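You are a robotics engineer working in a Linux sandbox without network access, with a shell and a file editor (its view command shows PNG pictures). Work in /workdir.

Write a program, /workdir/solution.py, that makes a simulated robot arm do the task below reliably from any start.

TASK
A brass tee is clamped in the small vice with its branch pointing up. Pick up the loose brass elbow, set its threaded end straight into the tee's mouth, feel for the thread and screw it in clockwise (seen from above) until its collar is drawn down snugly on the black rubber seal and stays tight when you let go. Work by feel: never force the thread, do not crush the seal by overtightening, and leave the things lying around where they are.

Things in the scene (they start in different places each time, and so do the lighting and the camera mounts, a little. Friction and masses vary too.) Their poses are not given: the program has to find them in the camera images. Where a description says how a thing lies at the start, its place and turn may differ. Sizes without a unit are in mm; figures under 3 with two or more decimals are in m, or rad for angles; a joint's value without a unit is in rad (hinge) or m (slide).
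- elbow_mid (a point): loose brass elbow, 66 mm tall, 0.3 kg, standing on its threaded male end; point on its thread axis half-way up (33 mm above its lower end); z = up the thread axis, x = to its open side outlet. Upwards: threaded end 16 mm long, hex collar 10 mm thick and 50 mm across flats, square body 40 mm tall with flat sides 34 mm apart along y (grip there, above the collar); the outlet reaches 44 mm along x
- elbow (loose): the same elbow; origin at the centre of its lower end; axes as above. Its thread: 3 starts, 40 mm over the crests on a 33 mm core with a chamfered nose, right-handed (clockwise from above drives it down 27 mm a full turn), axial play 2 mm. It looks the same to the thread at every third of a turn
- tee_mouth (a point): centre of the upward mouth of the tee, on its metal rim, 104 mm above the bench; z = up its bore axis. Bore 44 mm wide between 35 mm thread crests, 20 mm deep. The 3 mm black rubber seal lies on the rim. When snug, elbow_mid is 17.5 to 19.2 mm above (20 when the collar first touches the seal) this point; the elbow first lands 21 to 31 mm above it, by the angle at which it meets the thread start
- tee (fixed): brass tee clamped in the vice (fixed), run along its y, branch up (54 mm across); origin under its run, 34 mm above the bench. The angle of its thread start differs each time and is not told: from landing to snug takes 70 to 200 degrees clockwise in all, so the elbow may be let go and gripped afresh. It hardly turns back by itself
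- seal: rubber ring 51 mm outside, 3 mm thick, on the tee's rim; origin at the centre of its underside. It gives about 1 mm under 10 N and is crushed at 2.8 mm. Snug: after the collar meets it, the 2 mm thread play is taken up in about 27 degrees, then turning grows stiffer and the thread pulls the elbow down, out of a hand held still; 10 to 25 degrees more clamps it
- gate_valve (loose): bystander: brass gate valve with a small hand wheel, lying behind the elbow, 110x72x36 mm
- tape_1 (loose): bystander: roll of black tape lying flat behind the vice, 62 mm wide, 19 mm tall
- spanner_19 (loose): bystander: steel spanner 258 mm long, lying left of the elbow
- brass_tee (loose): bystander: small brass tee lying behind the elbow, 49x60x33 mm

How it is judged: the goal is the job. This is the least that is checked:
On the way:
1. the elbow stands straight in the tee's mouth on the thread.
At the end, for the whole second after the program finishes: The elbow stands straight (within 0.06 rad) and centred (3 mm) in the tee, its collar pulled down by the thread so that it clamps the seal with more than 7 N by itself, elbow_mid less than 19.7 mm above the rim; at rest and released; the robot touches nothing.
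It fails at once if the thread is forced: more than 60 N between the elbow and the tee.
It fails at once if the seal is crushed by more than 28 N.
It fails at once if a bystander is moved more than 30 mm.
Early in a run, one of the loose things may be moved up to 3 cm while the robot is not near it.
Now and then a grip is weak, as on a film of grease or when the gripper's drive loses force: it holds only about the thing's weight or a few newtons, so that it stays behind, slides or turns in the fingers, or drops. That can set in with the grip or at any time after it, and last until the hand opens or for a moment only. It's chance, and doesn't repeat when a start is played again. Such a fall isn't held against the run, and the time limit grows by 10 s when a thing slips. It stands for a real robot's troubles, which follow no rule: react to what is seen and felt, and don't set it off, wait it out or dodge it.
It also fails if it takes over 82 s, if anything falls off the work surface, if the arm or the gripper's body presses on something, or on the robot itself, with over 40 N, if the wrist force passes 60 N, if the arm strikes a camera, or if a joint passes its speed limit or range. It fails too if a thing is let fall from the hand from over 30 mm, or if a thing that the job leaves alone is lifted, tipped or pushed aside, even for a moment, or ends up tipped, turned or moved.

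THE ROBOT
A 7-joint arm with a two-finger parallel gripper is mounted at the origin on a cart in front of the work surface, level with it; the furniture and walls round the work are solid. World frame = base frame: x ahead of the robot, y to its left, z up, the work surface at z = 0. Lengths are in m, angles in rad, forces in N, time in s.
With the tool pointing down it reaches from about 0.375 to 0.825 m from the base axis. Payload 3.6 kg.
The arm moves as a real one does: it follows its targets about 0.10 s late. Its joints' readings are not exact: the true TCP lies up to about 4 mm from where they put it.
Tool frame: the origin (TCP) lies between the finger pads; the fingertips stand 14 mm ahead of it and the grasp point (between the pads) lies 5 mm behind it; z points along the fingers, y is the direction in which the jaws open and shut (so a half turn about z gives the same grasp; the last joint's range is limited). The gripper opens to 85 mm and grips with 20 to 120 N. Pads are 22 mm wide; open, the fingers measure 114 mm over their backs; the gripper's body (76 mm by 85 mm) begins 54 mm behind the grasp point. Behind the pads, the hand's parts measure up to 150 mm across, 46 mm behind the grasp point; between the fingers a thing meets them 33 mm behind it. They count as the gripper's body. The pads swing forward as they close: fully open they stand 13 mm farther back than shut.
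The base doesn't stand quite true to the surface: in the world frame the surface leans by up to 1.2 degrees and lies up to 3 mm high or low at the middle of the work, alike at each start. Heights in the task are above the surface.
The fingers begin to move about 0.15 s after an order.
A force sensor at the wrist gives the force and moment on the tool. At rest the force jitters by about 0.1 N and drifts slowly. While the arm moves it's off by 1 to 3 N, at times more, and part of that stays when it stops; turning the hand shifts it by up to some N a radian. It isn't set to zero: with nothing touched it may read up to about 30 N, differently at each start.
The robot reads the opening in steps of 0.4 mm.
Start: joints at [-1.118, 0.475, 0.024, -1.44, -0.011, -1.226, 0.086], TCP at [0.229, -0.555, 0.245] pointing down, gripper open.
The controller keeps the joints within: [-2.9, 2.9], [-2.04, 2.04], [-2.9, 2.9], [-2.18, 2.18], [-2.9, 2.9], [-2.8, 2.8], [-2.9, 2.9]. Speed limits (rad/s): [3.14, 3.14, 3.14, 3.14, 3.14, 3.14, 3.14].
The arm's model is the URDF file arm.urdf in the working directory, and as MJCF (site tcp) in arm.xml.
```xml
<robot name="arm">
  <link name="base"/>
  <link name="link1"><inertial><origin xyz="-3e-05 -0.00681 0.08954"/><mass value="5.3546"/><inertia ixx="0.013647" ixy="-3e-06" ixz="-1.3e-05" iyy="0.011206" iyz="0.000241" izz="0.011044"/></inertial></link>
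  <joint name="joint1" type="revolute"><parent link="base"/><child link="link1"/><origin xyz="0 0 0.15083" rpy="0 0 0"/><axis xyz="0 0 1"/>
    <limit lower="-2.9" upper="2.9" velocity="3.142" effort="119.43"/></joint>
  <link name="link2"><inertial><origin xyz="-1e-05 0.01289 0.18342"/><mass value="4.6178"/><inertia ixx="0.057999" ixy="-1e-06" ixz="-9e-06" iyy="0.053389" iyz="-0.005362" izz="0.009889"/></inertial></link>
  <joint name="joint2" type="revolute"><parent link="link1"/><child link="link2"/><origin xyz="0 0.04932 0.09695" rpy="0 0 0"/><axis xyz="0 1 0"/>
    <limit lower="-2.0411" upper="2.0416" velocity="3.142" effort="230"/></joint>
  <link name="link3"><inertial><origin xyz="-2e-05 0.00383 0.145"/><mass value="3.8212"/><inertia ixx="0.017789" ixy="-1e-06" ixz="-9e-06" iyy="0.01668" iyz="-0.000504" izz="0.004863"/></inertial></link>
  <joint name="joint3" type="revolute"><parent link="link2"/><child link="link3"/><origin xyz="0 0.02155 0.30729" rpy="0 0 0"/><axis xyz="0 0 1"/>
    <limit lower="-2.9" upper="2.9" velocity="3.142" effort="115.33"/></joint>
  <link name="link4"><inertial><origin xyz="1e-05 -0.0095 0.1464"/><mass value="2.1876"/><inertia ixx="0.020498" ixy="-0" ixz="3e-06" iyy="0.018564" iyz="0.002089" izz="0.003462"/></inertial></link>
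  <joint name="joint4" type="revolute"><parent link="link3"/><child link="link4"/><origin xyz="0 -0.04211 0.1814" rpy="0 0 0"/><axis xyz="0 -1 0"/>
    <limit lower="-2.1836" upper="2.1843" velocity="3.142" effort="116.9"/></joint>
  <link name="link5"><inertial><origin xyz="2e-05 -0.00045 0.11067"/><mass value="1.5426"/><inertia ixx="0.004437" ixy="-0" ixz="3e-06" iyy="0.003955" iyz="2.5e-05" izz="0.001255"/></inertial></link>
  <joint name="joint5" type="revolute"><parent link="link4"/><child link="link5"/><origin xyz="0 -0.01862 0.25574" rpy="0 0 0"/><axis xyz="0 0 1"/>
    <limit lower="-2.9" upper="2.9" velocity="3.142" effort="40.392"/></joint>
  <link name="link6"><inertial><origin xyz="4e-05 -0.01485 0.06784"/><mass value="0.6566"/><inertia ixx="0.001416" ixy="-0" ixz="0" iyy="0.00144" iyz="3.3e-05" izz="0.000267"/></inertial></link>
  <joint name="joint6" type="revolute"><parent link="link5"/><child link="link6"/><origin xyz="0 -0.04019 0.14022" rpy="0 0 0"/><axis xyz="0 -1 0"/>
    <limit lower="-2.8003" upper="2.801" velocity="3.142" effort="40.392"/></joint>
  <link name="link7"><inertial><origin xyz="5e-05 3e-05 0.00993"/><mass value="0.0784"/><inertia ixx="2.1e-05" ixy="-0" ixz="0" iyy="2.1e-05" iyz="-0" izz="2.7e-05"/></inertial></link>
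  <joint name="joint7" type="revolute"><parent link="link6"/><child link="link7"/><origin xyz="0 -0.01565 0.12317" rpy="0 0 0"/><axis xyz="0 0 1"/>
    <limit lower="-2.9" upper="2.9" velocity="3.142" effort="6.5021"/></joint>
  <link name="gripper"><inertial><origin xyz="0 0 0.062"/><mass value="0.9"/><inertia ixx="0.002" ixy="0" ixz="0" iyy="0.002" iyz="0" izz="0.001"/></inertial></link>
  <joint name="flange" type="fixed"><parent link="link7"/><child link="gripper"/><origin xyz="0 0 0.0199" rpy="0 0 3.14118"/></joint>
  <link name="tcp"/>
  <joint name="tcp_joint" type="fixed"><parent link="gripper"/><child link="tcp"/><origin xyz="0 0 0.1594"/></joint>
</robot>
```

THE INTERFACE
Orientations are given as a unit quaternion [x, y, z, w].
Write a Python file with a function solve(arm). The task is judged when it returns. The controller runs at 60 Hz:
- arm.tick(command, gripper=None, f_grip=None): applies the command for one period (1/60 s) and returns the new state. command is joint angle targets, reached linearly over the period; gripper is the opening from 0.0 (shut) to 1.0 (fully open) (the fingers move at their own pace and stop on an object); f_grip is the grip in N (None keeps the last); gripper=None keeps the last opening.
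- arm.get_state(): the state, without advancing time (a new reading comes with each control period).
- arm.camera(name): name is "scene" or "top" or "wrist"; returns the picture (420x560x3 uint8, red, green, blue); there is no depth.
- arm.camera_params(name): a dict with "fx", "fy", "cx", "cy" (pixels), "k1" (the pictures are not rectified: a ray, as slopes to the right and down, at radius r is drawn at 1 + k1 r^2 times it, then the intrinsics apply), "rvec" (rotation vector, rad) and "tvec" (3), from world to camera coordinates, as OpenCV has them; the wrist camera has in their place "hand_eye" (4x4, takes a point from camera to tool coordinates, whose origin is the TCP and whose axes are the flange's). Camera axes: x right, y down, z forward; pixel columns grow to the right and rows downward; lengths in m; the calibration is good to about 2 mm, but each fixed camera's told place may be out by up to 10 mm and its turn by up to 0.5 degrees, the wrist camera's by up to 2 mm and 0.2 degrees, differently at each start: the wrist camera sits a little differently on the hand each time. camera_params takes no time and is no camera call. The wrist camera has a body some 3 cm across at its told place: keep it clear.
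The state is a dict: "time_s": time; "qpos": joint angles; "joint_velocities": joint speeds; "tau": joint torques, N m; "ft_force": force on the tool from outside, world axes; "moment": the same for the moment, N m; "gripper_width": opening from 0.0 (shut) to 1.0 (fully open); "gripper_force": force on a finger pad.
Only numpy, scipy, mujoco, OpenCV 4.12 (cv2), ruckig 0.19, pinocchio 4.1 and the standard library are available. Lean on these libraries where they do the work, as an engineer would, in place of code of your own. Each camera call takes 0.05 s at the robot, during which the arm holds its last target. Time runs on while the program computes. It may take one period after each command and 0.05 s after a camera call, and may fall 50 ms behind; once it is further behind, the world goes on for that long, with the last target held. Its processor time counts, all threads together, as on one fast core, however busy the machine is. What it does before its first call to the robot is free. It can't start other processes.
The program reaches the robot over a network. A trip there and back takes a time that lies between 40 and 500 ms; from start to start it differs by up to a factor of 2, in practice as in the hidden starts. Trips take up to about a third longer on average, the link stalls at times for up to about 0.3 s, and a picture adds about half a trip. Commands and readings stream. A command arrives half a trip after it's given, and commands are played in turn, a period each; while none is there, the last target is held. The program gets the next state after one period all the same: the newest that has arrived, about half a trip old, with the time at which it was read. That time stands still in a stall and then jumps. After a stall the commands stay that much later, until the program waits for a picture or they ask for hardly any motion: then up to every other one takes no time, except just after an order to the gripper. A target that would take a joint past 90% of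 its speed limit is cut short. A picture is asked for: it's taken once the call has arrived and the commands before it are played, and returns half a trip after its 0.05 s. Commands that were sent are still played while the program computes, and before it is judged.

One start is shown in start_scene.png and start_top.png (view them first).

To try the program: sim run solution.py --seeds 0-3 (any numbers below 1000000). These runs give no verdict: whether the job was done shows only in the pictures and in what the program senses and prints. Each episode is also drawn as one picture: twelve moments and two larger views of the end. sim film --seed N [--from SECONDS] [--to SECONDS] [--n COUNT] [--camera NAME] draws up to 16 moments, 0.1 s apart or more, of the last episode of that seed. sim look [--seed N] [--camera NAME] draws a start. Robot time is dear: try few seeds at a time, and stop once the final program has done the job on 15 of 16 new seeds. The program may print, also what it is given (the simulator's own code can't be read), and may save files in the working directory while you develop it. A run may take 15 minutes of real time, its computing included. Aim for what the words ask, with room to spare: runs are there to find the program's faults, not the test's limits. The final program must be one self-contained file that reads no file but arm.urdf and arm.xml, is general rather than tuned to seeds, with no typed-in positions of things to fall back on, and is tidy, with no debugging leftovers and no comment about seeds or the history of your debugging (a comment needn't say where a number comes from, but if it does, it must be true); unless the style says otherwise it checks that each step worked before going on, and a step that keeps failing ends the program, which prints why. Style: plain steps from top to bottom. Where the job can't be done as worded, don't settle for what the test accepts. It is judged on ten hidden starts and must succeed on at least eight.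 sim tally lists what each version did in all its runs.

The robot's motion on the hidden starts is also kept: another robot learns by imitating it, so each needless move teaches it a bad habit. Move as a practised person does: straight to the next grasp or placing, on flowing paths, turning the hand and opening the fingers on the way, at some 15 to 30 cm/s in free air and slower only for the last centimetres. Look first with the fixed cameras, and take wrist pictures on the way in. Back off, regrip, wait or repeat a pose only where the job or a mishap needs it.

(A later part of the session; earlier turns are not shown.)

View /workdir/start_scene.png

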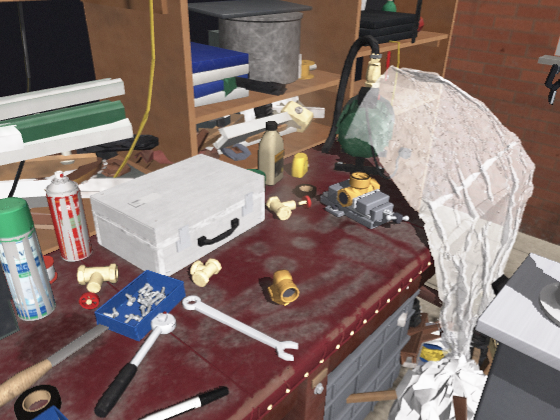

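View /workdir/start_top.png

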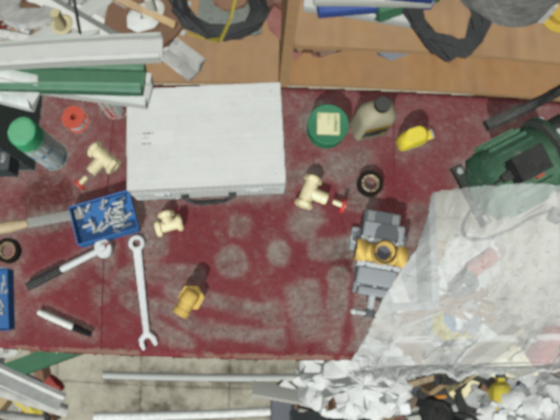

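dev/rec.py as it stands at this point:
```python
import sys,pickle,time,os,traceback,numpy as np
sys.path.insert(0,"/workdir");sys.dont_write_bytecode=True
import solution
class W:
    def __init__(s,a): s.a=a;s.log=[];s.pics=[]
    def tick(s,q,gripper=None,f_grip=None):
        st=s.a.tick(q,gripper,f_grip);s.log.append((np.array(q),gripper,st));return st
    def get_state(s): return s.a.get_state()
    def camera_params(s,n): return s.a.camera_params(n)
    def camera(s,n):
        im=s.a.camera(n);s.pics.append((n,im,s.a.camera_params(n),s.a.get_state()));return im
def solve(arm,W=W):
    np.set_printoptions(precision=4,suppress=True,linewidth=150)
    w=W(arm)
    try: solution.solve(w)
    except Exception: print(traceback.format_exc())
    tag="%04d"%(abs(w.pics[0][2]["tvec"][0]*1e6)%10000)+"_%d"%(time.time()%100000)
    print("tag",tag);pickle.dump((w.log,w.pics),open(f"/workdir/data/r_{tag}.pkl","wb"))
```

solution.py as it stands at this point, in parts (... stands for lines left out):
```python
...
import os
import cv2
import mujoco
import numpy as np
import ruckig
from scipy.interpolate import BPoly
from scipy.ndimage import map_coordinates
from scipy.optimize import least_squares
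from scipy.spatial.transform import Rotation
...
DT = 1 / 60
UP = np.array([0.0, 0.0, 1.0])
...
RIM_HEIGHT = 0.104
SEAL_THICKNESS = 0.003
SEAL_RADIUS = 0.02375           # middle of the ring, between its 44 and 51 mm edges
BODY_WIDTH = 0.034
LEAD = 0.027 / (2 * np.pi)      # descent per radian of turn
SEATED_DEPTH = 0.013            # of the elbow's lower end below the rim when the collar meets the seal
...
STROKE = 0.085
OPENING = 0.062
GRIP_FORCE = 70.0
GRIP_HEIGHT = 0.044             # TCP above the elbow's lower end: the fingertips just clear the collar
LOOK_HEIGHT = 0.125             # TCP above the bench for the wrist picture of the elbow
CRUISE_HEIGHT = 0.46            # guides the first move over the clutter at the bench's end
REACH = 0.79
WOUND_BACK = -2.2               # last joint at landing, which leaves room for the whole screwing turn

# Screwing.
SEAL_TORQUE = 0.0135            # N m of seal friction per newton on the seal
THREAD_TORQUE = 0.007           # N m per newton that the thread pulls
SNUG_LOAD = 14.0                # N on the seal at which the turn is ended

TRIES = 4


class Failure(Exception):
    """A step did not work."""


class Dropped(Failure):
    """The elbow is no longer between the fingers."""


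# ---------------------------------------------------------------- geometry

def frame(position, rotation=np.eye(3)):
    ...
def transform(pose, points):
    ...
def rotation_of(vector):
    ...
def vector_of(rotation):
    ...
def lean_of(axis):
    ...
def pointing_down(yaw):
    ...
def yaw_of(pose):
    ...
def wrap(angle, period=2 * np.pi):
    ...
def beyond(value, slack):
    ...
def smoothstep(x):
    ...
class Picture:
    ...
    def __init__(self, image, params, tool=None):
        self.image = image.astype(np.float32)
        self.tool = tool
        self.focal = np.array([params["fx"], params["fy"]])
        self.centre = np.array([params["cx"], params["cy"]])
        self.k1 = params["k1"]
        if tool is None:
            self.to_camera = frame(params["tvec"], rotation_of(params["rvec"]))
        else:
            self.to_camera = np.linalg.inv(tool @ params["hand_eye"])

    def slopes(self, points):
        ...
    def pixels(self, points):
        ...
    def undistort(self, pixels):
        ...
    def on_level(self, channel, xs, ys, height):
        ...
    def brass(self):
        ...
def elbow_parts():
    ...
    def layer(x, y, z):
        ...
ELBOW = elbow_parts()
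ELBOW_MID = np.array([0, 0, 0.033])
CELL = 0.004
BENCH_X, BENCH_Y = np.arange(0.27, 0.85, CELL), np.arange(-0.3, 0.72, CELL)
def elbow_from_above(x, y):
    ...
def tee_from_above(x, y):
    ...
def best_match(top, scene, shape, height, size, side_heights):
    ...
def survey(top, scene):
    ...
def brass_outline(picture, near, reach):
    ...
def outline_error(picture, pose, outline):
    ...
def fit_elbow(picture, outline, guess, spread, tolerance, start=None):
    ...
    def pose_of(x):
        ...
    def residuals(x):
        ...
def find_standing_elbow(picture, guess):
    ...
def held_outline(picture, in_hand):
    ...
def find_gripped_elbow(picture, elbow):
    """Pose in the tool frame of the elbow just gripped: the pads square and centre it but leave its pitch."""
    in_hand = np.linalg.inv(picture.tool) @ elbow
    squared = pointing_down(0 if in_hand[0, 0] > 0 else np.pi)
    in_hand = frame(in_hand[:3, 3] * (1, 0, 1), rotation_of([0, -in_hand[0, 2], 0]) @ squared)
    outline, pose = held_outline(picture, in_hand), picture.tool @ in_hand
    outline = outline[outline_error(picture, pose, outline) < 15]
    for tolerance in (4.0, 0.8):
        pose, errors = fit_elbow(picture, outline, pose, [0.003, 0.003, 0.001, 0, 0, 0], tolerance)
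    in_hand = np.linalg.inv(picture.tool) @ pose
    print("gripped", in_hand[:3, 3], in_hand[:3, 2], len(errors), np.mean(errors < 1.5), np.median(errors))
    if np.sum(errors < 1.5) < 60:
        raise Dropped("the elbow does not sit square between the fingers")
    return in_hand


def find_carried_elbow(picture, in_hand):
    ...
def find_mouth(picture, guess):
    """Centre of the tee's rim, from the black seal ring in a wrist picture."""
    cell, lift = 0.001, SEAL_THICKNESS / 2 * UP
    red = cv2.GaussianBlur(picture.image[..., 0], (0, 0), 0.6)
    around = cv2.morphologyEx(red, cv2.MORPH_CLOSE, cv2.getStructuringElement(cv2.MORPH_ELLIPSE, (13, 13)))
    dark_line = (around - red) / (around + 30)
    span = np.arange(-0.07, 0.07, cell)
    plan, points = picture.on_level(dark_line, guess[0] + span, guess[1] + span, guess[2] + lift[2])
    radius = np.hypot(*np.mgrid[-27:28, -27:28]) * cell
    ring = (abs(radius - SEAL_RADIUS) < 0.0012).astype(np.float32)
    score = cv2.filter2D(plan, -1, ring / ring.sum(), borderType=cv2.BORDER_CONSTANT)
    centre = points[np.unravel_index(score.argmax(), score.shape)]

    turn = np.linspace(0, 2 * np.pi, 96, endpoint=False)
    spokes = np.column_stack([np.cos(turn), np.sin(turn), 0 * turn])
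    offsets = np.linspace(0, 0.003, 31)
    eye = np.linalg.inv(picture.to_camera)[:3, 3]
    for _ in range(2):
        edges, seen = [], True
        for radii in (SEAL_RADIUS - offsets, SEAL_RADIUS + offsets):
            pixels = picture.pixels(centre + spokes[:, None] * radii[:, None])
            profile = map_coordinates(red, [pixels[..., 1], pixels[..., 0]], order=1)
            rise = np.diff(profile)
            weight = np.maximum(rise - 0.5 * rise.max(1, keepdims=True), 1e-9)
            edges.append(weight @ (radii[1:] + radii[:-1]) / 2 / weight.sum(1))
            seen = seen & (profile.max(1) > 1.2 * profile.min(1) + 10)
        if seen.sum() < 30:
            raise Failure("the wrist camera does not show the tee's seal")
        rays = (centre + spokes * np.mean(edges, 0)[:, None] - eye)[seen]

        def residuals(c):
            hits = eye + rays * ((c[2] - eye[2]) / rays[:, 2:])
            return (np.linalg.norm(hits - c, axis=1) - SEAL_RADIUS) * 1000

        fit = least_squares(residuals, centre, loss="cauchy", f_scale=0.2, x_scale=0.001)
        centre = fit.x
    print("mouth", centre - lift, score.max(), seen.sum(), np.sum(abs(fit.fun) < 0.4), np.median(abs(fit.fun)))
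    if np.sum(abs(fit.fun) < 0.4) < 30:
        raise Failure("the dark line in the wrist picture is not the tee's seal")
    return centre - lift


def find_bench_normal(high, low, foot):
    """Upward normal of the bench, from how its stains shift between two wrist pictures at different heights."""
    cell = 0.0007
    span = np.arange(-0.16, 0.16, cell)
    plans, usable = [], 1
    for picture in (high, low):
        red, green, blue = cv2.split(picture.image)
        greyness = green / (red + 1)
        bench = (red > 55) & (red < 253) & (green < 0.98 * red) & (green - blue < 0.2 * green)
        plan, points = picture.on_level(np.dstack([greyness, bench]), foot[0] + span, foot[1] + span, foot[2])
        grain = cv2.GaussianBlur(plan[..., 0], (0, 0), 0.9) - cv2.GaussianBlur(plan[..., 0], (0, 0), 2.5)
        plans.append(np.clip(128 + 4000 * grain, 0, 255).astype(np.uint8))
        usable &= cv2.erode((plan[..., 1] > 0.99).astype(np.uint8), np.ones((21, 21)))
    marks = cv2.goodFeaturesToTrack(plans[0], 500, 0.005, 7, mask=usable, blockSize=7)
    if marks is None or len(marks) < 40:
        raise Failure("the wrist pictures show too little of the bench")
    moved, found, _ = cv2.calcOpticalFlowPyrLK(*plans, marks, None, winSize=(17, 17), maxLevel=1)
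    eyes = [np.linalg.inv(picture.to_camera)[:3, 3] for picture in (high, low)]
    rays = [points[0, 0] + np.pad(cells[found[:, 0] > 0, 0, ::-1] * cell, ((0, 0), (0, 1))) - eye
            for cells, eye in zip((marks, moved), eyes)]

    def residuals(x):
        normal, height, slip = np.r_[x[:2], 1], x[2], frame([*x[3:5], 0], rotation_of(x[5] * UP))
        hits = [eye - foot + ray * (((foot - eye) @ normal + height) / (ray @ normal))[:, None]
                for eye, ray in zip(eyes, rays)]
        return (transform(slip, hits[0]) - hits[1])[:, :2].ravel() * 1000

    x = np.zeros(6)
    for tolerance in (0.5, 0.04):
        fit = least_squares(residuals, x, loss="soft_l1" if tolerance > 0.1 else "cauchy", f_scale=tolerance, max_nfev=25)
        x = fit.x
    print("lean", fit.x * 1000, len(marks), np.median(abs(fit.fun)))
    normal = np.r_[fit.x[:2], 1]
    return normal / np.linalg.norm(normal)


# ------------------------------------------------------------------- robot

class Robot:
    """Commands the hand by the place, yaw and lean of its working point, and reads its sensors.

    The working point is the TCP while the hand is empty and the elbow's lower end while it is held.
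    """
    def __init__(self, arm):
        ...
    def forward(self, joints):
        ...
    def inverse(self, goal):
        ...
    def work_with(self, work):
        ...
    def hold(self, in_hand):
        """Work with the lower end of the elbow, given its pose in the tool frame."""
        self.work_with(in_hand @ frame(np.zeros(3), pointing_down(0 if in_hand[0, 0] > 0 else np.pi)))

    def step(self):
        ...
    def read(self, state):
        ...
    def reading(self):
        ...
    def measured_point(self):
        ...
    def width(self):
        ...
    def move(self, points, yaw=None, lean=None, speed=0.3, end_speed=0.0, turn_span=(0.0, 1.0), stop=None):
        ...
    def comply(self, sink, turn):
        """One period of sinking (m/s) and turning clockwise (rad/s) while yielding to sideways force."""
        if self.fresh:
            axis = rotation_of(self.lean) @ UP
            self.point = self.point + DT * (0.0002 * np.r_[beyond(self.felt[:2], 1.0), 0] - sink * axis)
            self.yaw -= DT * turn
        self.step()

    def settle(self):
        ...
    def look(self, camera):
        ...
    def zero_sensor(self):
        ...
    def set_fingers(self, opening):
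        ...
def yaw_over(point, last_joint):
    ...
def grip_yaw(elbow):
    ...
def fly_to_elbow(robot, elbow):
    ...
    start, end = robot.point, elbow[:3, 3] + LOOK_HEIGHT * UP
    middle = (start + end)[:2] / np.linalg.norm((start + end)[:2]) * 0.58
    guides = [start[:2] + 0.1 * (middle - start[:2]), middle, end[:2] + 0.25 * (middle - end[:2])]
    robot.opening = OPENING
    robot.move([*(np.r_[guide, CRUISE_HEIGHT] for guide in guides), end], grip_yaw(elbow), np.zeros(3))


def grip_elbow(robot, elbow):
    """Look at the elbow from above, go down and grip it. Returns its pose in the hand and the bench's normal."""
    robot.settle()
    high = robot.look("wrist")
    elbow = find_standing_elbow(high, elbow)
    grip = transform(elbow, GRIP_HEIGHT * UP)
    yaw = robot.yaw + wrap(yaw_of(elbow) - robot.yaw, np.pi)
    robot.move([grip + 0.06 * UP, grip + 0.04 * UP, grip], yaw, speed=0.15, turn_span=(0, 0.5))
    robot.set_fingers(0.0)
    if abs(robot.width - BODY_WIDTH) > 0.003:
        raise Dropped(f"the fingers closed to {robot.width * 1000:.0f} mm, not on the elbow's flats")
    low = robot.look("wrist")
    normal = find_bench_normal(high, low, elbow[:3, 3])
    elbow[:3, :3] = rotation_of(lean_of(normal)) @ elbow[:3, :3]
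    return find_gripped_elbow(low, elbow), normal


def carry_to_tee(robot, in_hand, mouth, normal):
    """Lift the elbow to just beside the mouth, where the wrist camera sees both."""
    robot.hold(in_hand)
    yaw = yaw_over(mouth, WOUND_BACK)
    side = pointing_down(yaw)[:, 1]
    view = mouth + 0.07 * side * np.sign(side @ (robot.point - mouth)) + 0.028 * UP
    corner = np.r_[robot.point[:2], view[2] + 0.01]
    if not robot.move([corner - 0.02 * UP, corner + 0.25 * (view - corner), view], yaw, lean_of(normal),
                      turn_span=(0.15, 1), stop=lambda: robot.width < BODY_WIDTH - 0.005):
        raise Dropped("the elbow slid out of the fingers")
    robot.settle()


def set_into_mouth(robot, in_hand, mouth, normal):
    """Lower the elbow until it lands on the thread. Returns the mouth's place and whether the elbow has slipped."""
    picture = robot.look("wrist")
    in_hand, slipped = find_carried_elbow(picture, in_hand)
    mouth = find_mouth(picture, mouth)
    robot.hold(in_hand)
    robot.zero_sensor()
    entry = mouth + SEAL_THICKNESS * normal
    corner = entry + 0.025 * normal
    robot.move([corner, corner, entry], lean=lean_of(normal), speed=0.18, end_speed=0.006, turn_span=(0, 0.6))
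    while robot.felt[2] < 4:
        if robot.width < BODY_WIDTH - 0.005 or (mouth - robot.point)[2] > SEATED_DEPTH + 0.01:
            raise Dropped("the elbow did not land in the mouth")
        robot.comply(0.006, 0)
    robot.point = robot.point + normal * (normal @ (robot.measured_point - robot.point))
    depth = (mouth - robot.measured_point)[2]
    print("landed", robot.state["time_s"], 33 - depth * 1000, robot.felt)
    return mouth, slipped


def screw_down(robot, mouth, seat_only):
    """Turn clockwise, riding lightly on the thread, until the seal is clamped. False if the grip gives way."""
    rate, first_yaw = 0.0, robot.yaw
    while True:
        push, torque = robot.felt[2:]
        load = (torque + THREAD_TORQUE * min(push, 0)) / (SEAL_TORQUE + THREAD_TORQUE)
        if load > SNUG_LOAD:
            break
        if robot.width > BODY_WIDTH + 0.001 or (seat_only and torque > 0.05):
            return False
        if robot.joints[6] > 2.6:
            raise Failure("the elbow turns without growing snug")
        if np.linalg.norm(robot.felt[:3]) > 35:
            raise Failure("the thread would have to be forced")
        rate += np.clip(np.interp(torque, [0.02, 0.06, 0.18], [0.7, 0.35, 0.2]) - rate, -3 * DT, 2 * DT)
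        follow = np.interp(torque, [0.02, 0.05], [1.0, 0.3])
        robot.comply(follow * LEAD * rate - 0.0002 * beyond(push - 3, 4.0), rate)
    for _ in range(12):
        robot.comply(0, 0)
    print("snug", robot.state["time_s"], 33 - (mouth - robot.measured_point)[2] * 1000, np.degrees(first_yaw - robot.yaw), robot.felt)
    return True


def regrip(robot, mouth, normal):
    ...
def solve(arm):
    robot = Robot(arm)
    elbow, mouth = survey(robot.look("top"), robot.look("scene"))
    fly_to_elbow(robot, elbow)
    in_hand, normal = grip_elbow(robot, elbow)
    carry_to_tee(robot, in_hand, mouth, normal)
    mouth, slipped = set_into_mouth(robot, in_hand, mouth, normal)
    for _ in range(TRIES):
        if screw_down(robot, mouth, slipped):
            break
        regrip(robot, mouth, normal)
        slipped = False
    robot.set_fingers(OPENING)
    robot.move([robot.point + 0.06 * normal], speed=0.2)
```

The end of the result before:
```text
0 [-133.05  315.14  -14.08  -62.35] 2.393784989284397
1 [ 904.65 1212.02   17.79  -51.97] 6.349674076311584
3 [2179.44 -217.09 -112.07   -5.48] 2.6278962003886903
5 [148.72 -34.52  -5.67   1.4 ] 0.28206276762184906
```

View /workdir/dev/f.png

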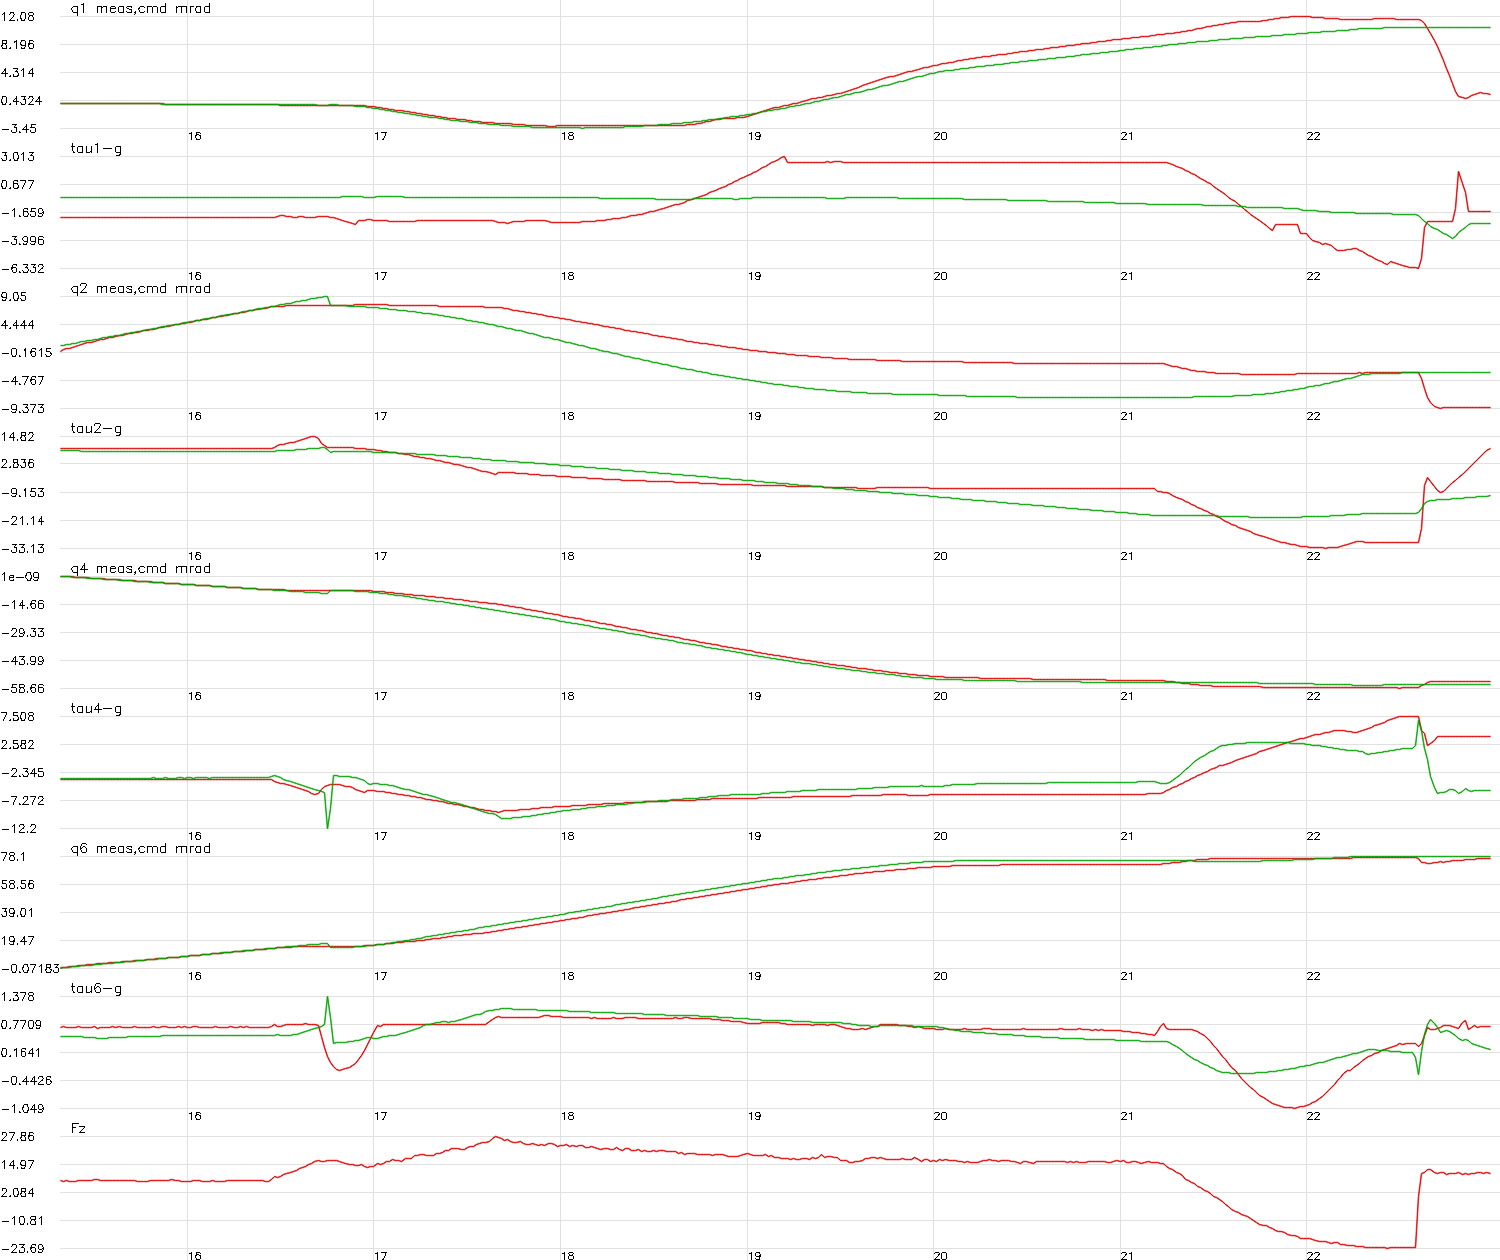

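```bash
cd /workdir; cat > dev/t6.py <<'E'
exec(open("dev/t3.py").read().split("for f,e")[0])
import os,io,contextlib
def normal2(top,wrist,foot,s1=1.5,s2=5,win=21,aff=1,dbg=None):
    cell=0.0015;span=np.arange(-0.22,0.22,cell);plans,masks=[],[]
    for picture,blur in ((top,0.8),(wrist,s1)):
        red,green,blue=cv2.split(picture.image)
        bench=(red>55)&(red<253)&(green<0.98*red)&(green-blue<0.2*green)
        plan,points=picture.on_level(np.dstack([green/(red+1),bench]),foot[0]+span,foot[1]+span,foot[2])
        m=cv2.erode((plan[...,1]>.99).astype(np.float32),np.ones((3,3)))
        sm=lambda s:cv2.GaussianBlur(plan[...,0]*m,(0,0),s)/(cv2.GaussianBlur(m,(0,0),s)+1e-3)
        plans.append((sm(blur)-sm(s2))*m);masks.append(m)
    sc=cv2.matchTemplate(np.pad(plans[0],25),plans[1],cv2.TM_CCORR);sh=np.array(np.unravel_index(sc.argmax(),sc.shape))-25
    plans[0]=np.roll(plans[0],-sh,(0,1));masks[0]=np.roll(masks[0],-sh,(0,1))
    both=masks[0]*masks[1];plans=[np.clip(128+40*p*both/(p[both>0].std()),0,255).astype(np.uint8) for p in plans]
    usable=(cv2.blur(both,(win,win))>.97).astype(np.uint8)
    marks=cv2.goodFeaturesToTrack(plans[1],400,0.01,5,mask=usable,blockSize=11)
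    moved,found,_=cv2.calcOpticalFlowPyrLK(plans[1],plans[0],marks,None,winSize=(win,win),maxLevel=1)
    ok=found[:,0]>0;eyes=[np.linalg.inv(p.to_camera)[:3,3] for p in (top,wrist)]
    rays=[points[0,0]+np.pad(c*cell,((0,0),(0,1)))-e for c,e in zip((moved[ok,0,::-1]+sh,marks[ok,0,::-1]),eyes)]
    def res(x):
        n=np.r_[x[:2],1];h=[e-foot+r*(((foot-e)@n)/(r@n))[:,None] for e,r in zip(eyes,rays)]
        A=np.array([[1+x[2]+x[6],x[3]+x[7]],[-x[3]+x[7],1+x[2]-x[6]]])
        return np.r_[(h[0][:,:2]@A+x[4:6]-h[1][:,:2]).ravel()*1000,x[6:]*aff]
    x=np.zeros(8);x[4:6]=-sh*cell
    for l,f in(("soft_l1",1),("cauchy",.2)):fit=least_squares(res,x,loss=l,f_scale=f);x=fit.x
    if dbg is not None:dbg.append(np.hstack(plans))
    return np.r_[x[:2]*1e3,x[2]*1e3,x[6:]*1e3,len(marks),np.median(abs(fit.fun))]
DS=[];seen=set()
for f in sorted(glob.glob("data/r_*"),key=os.path.getmtime)[::-1]:
    if f[7:11] in seen:continue
    seen.add(f[7:11]);log,pics=pickle.load(open(f,"rb"));T=np.array([s["time_s"] for q,g,s in log]);x=pics[2]
    b=log[np.where(T<x[3]["time_s"]-.01)[0][-1]][2];w=P(x[1],{"qpos":(b["qpos"]+x[3]["qpos"])/2},x[2]);top=Picture(pics[0][1],pics[0][2])
    with contextlib.redirect_stdout(io.StringIO()):
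        e,_=survey(top,Picture(pics[1][1],pics[1][2]));e=find_standing_elbow(w,e)
    DS.append((top,w,e[:3,3]))
dbg=[]
print(np.array([normal2(*d,dbg=dbg) for d in DS]));cv2.imwrite("dev/z.png",np.vstack([np.hstack(dbg[i:i+3]) for i in (0,3,6,9)]))
for kw in (dict(aff=1e5),dict(s1=2),dict(s2=3.5),dict(s2=8),dict(win=15),dict(win=31),dict(aff=1e5,s2=3.5)):
    r=np.array([normal2(*d,**kw) for d in DS]);print(kw,r.mean(0),r.std(0)[:2])
E
OMP_NUM_THREADS=1 python dev/t6.py
```

```text
[[  1.68  16.07   1.15   0.32   0.37 229.     0.13]
 [  5.18  15.77  -1.37   0.45  -0.46 219.     0.1 ]
 [ -1.76  15.76  -2.66  -0.24   0.55 167.     0.13]
 [ -0.75  21.03   3.99   1.14   0.29 173.     0.12]
 [ -2.96  20.6   -1.49   0.87   0.41 105.     0.1 ]
 [ -1.    14.94   3.44   0.15   0.25 135.     0.15]
 [  2.16  19.58  -0.01   1.07  -0.41 116.     0.12]
 [ -2.58  13.5   -0.55  -0.44   0.11 200.     0.13]
 [ -0.4   14.46   3.3   -0.18   0.19 204.     0.14]
 [  2.9   17.62   6.46   0.23  -0.47 155.     0.12]
 [  3.53  17.38   3.19   0.52  -0.05 215.     0.13]
 [  7.89  19.6    0.48  -0.04  -1.67 178.     0.13]]
{'aff': 100000.0} [  0.8   16.14   1.55   0.    -0.   174.67   0.13] [2.4  1.52]
{'s1': 2} [  1.75  17.43   1.2    0.44  -0.15 153.58   0.12] [2.96 2.64]
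{'s2': 3.5} [  1.53  17.07   1.47   0.35  -0.16 183.67   0.12] [2.76 2.08]
{'s2': 8} [  1.33  16.1    1.44   0.14   0.1  159.33   0.15] [3.96 2.88]
{'win': 15} [  1.57  16.89   1.49   0.37  -0.1  204.5    0.17] [2.96 1.73]
{'win': 31} [  1.55  17.14   1.44   0.46  -0.05 124.     0.09] [3.26 2.83]
{'aff': 100000.0, 's2': 3.5} [  0.96  16.14   1.64   0.    -0.   183.67   0.12] [2.14 1.26]
```

```bash
cd /workdir; cp solution.py dev/v2.py; python - <<'E'
s=open("solution.py").read()
# ---- bench normal
a=s.index("def find_bench_normal");b=s.index("# ------------------------------------------------------------------- robot")
s=s[:a]+'''def find_bench_normal(top, wrist, foot):
    """Upward normal of the bench: the lean at which its stains agree in the top view and a wrist picture."""
    cell, window, margin = 0.0015, 21, 25
    span = np.arange(-0.22, 0.22, cell)
    grains, masks = [], []
    for picture, blur in ((top, 0.8), (wrist, 1.5)):
        red, green, blue = cv2.split(picture.image)
        bench = (red > 55) & (red < 253) & (green < 0.98 * red) & (green - blue < 0.2 * green)
        plan, points = picture.on_level(np.dstack([green / (red + 1), bench]), foot[0] + span, foot[1] + span, foot[2])
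        mask = cv2.erode((plan[..., 1] > 0.99).astype(np.float32), np.ones((3, 3)))
        fine, coarse = (cv2.GaussianBlur(plan[..., 0] * mask, (0, 0), sigma)
                        / (cv2.GaussianBlur(mask, (0, 0), sigma) + 1e-3) for sigma in (blur, 3.5))
        grains.append((fine - coarse) * mask)
        masks.append(mask)

    match = cv2.matchTemplate(np.pad(grains[0], margin), grains[1], cv2.TM_CCORR)
    shift = np.array(np.unravel_index(match.argmax(), match.shape)) - margin
    both = np.roll(masks[0], -shift, (0, 1)) * masks[1]
    plans = [np.clip(128 + 40 * grain * both / grain[both > 0].std(), 0, 255).astype(np.uint8)
             for grain in (grains[1], np.roll(grains[0], -shift, (0, 1)))]
    usable = (cv2.blur(both, (window, window)) > 0.97).astype(np.uint8)
    marks = cv2.goodFeaturesToTrack(plans[0], 400, 0.01, 5, mask=usable, blockSize=11)
    if marks is None or len(marks) < 25:
        raise Unseen("the wrist picture shows too little of the bench")
    moved, found, _ = cv2.calcOpticalFlowPyrLK(*plans, marks, None, winSize=(window, window), maxLevel=1)
    found = found[:, 0] > 0
    rays = [points[0, 0] + np.pad(cells * cell, ((0, 0), (0, 1))) - picture.eye
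            for cells, picture in ((moved[found, 0, ::-1] + shift, top), (marks[found, 0, ::-1], wrist))]

    def residuals(x):
        normal, scale_and_turn = np.r_[x[:2], 1], np.array([[1 + x[2], x[3]], [-x[3], 1 + x[2]]])
        hits = [picture.eye - foot + ray * ((foot - picture.eye) @ normal / (ray @ normal))[:, None]
                for picture, ray in zip((top, wrist), rays)]
        return (hits[0][:, :2] @ scale_and_turn + x[4:] - hits[1][:, :2]).ravel() * 1000

    fit = least_squares(residuals, np.r_[0, 0, 0, 0, -shift * cell], loss="soft_l1")
    fit = least_squares(residuals, fit.x, loss="cauchy", f_scale=0.2)
    print("lean", fit.x * 1000, len(marks), np.median(abs(fit.fun)))
    if np.median(np.abs(fit.fun)) > 0.5 or np.linalg.norm(fit.x[:2]) > 0.035:
        raise Unseen("the bench's stains do not agree in the top and wrist pictures")
    return np.r_[fit.x[:2], 1] / np.linalg.norm([*fit.x[:2], 1])


'''+s[b:]
s=s.replace('''            self.to_camera = np.linalg.inv(tool @ params["hand_eye"])
''','''            self.to_camera = np.linalg.inv(tool @ params["hand_eye"])
        self.eye = np.linalg.inv(self.to_camera)[:3, 3]
''')
s=s.replace("    eye = np.linalg.inv(picture.to_camera)[:3, 3]\n    for _","    eye = picture.eye\n    for _")
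s=s.replace('''class Dropped(Failure):''','''class Unseen(Failure):
    """A picture does not show what was looked for."""


class Dropped(Failure):''')
s=s.replace('raise Failure("the wrist camera does not show the tee','raise Unseen("the wrist camera does not show the tee').replace('raise Failure("the dark line','raise Unseen("the dark line')
s=s.replace('''    in_hand = np.linalg.inv(picture.tool) @ elbow
    squared = pointing_down(0 if in_hand[0, 0] > 0 else np.pi)
    in_hand = frame(in_hand[:3, 3] * (1, 0, 1), rotation_of([0, -in_hand[0, 2], 0]) @ squared)
''','''    in_hand = np.linalg.inv(picture.tool) @ elbow
    in_hand = frame(in_hand[:3, 3] * (1, 0, 1), pointing_down(0 if in_hand[0, 0] > 0 else np.pi))
''').replace(": the pads square and centre it but leave its pitch.",", which the pads hold square.")
s=s.replace('''        self.work_with(in_hand @ frame(np.zeros(3), pointing_down(0 if in_hand[0, 0] > 0 else np.pi)))''',
'''        facing = pointing_down(0 if in_hand[0, 0] > 0 else np.pi)
        self.work_with(frame(in_hand[:3, 3] * (1, 0, 1), in_hand[:3, :3] @ facing))''')
s=s.replace("0.0002 * np.r_[beyond","0.0003 * np.r_[beyond").replace("SNUG_LOAD = 14.0","SNUG_LOAD = 13.0")
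a=s.index("def grip_elbow");b=s.index("def carry_to_tee")
s=s[:a]+'''def grip_elbow(robot, elbow, normal):
    """Go down square to the bench and grip the elbow's flats. Returns its pose in the hand."""
    grip = elbow[:3, 3] + GRIP_HEIGHT * normal
    yaw = robot.yaw + wrap(yaw_of(elbow) - robot.yaw, np.pi)
    robot.move([grip + 0.06 * normal, grip + 0.04 * normal, grip], yaw, lean_of(normal), speed=0.15, turn_span=(0, 0.5))
    robot.set_fingers(0.0)
    if abs(robot.width - BODY_WIDTH) > 0.003:
        raise Dropped(f"the fingers closed to {robot.width * 1000:.0f} mm, not on the elbow's flats")
    return find_gripped_elbow(robot.look("wrist"), elbow)


'''+s[b:]
s=s.replace('''    mouth = find_mouth(picture, mouth)
''','''    # The pads centre the elbow, so its sideways offset in the picture is the camera's own.
    mouth = find_mouth(picture, mouth) - in_hand[1, 3] * picture.tool[:3, 1]
''')
s=s.replace("    robot.point = robot.point + normal * (normal @ (robot.measured_point - robot.point))\n","")
s=s.replace("min(push, 0)","min(push, 6)").replace('''        follow = np.interp(torque, [0.02, 0.05], [1.0, 0.3])
        robot.comply(follow * LEAD * rate - 0.0002 * beyond(push - 3, 4.0), rate)''','''        robot.comply(np.clip((10 - push) / 8, 0, 1.5) * LEAD * rate, rate)''')
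s=s.replace('''    elbow, mouth = survey(robot.look("top"), robot.look("scene"))
    fly_to_elbow(robot, elbow)
    in_hand, normal = grip_elbow(robot, elbow)
''','''    top = robot.look("top")
    elbow, mouth = survey(top, robot.look("scene"))
    fly_to_elbow(robot, elbow)
    robot.settle()
    picture = robot.look("wrist")
    elbow = find_standing_elbow(picture, elbow)
    normal = find_bench_normal(top, picture, elbow[:3, 3])
    in_hand = grip_elbow(robot, elbow, normal)
''')
open("solution.py","w").write(s)
E
sim run dev/rec.py --seeds 8-13; python dev/ana.py 6
```

```text
seed 8: ran (24.38 s, 0.36 s of it while the program computed)
  peaks (forces smoothed over 0.04 s; joint_speed as a share of its limit): {'wrist_N': 7.28, 'joint_speed': 0.23}
  printed:
    survey 0.7749677 [0.406 0.44  0.04 ] 1.5707963267948966 0.68085456 [0.654 0.04  0.085]
    standing [ 0.4198  0.4442 -0.0059] 1.5352924551632252 1.0 0.20428856894815484
    lean [-1.3474 17.7007 -0.1113  1.5631 -2.3681 -0.5106] 106 0.1000256762445223
    gripped [-0.0003 -0.001   0.0426] [ 0. -0. -1.] 226 0.915929203539823 0.30500922963913746
    carried [[-0.0064 -0.      1.    ]
     [ 0.0002 -0.     -0.0003]] 187 195 349
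    mouth [0.6536 0.0469 0.1039] 0.62978613 96 92 0.10196893679345273
    landed 16.3167 28.401537988522115 [-0.4159  0.1091  4.0942 -0.014 ]
    snug 21.6 18.696818396549407 156.2146925480578 [-2.3618  0.6424  5.4802  0.2589]
    tag 8185_18189
seed 9: ran (22.67 s, 0.35 s of it while the program computed)
  peaks (forces smoothed over 0.04 s; joint_speed as a share of its limit): {'wrist_N': 8.78, 'joint_speed': 0.49}
  printed:
    survey 0.84311396 [0.474 0.4   0.04 ] 1.0471975511965976 0.6587119 [0.57  0.112 0.085]
    standing [ 0.4813  0.4033 -0.0054] 1.0052376755540031 1.0 0.2475259999695762
    lean [  0.7181  14.6812   3.3524   3.962  -13.2599  -7.4403] 146 0.1512492039105265
    gripped [-0.0007  0.0004  0.0428] [-0.  0. -1.] 223 0.905829596412556 0.29208994693522206
    carried [[-0.0011  0.      1.    ]
     [ 0.0002 -0.     -0.    ]] 186 190 675
    mouth [0.5602 0.1083 0.1035] 0.44059423 96 90 0.10910868760617004
    landed 15.425 25.80847062066406 [-0.2048  0.4507  4.4481 -0.0055]
    snug 19.8917 18.709532920559948 119.34705708256827 [-0.9654  0.1717  8.5474  0.2515]
    tag 7007_18190
seed 10: ran (22.45 s, 0.31 s of it while the program computed)
  peaks (forces smoothed over 0.04 s; joint_speed as a share of its limit): {'wrist_N': 7.13, 'joint_speed': 0.37}
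  printed:
    survey 0.8321957 [0.466 0.38  0.04 ] 1.308996938995747 0.630762 [0.598 0.06  0.085]
    standing [ 0.466   0.3518 -0.0055] 1.237764243753098 1.0 0.17810323021379548
    lean [ 0.8761 16.5198  0.5098  4.2794 -4.1288 -8.3307] 121 0.12428673705669295
    gripped [ 0.0001 -0.0016  0.0431] [ 0. -0. -1.] 246 0.8658536585365854 0.37245863083428793
    carried [[-0.0044  0.      1.    ]
     [ 0.0002  0.     -0.0003]] 179 190 340
    mouth [0.5973 0.0539 0.1029] 0.6516719 96 94 0.09766078241248491
    landed 15.8 23.32952318779091 [-0.1562  0.321   4.0237 -0.0079]
    snug 19.7 18.384676414664888 91.820988787882 [-2.6492 -0.0993  9.1743  0.251 ]
    tag 2401_18188
seed 11: ran (22.83 s, 0.44 s of it while the program computed)
  peaks (forces smoothed over 0.04 s; joint_speed as a share of its limit): {'wrist_N': 9.04, 'joint_speed': 0.24}
  printed:
    survey 0.8907611 [0.478 0.228 0.04 ] 1.832595714594046 0.40762272 [ 0.462 -0.02   0.085]
    standing [ 0.4811  0.252  -0.0036] 1.8603664269829905 1.0 0.24830811624902407
    lean [-2.2884 14.682  -0.4969 -0.4741 10.9555 -2.5494] 215 0.11107372763990639
    gripped [-0.0002  0.0001  0.0435] [ 0. -0. -1.] 240 0.875 0.2753205678106462
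    carried [[-0.0084  0.      1.    ]
     [ 0.0003 -0.     -0.0002]] 172 173 327
    mouth [ 0.4715 -0.0219  0.1037] 0.52173734 81 78 0.09562947797350438
    landed 13.8333 31.256752084805605 [-0.9128  0.5523  4.7131 -0.0147]
    snug 20.0833 19.119344347771932 189.3252605207816 [-0.2231  5.8546  5.5199  0.2958]
    tag 9674_18189
seed 12: ran (22.45 s, 0.3 s of it while the program computed)
  peaks (forces smoothed over 0.04 s; joint_speed as a share of its limit): {'wrist_N': 8.68, 'joint_speed': 0.24}
  printed:
    survey 0.82657206 [0.51  0.304 0.04 ] 6.021385919380436 0.72339696 [0.522 0.184 0.085]
    standing [ 0.4957  0.305  -0.0034] -0.17597404143383763 0.9949494949494949 0.26829496754092075
    lean [ 1.4771 18.6759  3.9744  5.2607 -4.1021 -9.819 ] 122 0.14509673351466215
    gripped [-0.0002 -0.0004  0.0434] [-0. -0. -1.] 158 0.8670886075949367 0.3855225398533173
    carried [[ 0.0247  0.      0.9997]
     [-0.0004  0.     -0.0002]] 128 130 326
    mouth [0.5189 0.1754 0.1041] 0.67581713 96 90 0.10611630828993857
    landed 14.375 26.865579733230447 [-0.6078  0.0009  4.7962 -0.015 ]
    snug 19.675 17.487748380819873 151.47957718517458 [0.0759 0.9577 9.2465 0.2545]
    tag 7433_18233
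seed 13: ran (22.35 s, 0.53 s of it while the program computed)
  peaks (forces smoothed over 0.04 s; joint_speed as a share of its limit): {'wrist_N': 7.98, 'joint_speed': 0.31}
  printed:
    survey 0.85558426 [0.622 0.352 0.04 ] 4.71238898038469 0.6228044 [0.618 0.036 0.085]
    standing [ 0.6057  0.3199 -0.0036] -1.5636628236964771 1.0 0.2044144660578108
    lean [  0.4201  14.5009  -2.1351   2.0395 -10.9207  -7.5577] 130 0.14692421486778295
    gripped [0.0001 0.0007 0.0439] [ 0. -0. -1.] 279 0.5627240143369175 0.9574118091930821
    carried [[ 0.0001  0.      1.    ]
     [ 0.0001  0.     -0.    ]] 130 130 420
    mouth [0.6068 0.0352 0.1044] 0.5452105 96 91 0.12391633945871977
    landed 15.5833 24.55607711229976 [-0.3918  0.3314  4.4309 -0.0152]
    snug 19.6 18.47266936612894 106.13006866442868 [-0.0481  0.3719  8.4747  0.2485]
    tag 7703_18232
seed 8 drawn, picture: /workdir/pics/film_29_8.png
seed 9 drawn, picture: /workdir/pics/film_29_9.png
seed 10 drawn, picture: /workdir/pics/film_29_10.png
seed 11 drawn, picture: /workdir/pics/film_29_11.png
seed 12 drawn, picture: /workdir/pics/film_29_12.png
seed 13 drawn, picture: /workdir/pics/film_29_13.png
6 run
2401_18188 k 0.0154 depth 1.89 (ramp 1.94) Mmax 0.246 Fz 8.3  Nm/mm 0.084  turn since touch 47  M/d 0.161 gf min 70 wrange 0.0
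9674_18189 k 0.0182 depth 1.83 (ramp 2.01) Mmax 0.308 Fz 5.6  Nm/mm 0.075  turn since touch 43  M/d 0.189 gf min 70 wrange 0.0
8185_18189 k 0.0161 depth 1.80 (ramp 1.86) Mmax 0.280 Fz 4.8  Nm/mm 0.083  turn since touch 46  M/d 0.173 gf min 70 wrange 0.0
7007_18190 k 0.0172 depth 1.50 (ramp 1.49) Mmax 0.256 Fz 8.7  Nm/mm 0.122  turn since touch 41  M/d 0.211 gf min 70 wrange 0.0
7703_18232 k 0.0184 depth 1.58 (ramp 1.53) Mmax 0.248 Fz 7.9  Nm/mm 0.111  turn since touch 42  M/d 0.192 gf min 72 wrange 0.0
7433_18233 k 0.0186 depth 1.86 (ramp 1.87) Mmax 0.260 Fz 7.9  Nm/mm 0.087  turn since touch 47  M/d 0.170 gf min 70 wrange 0.0
```

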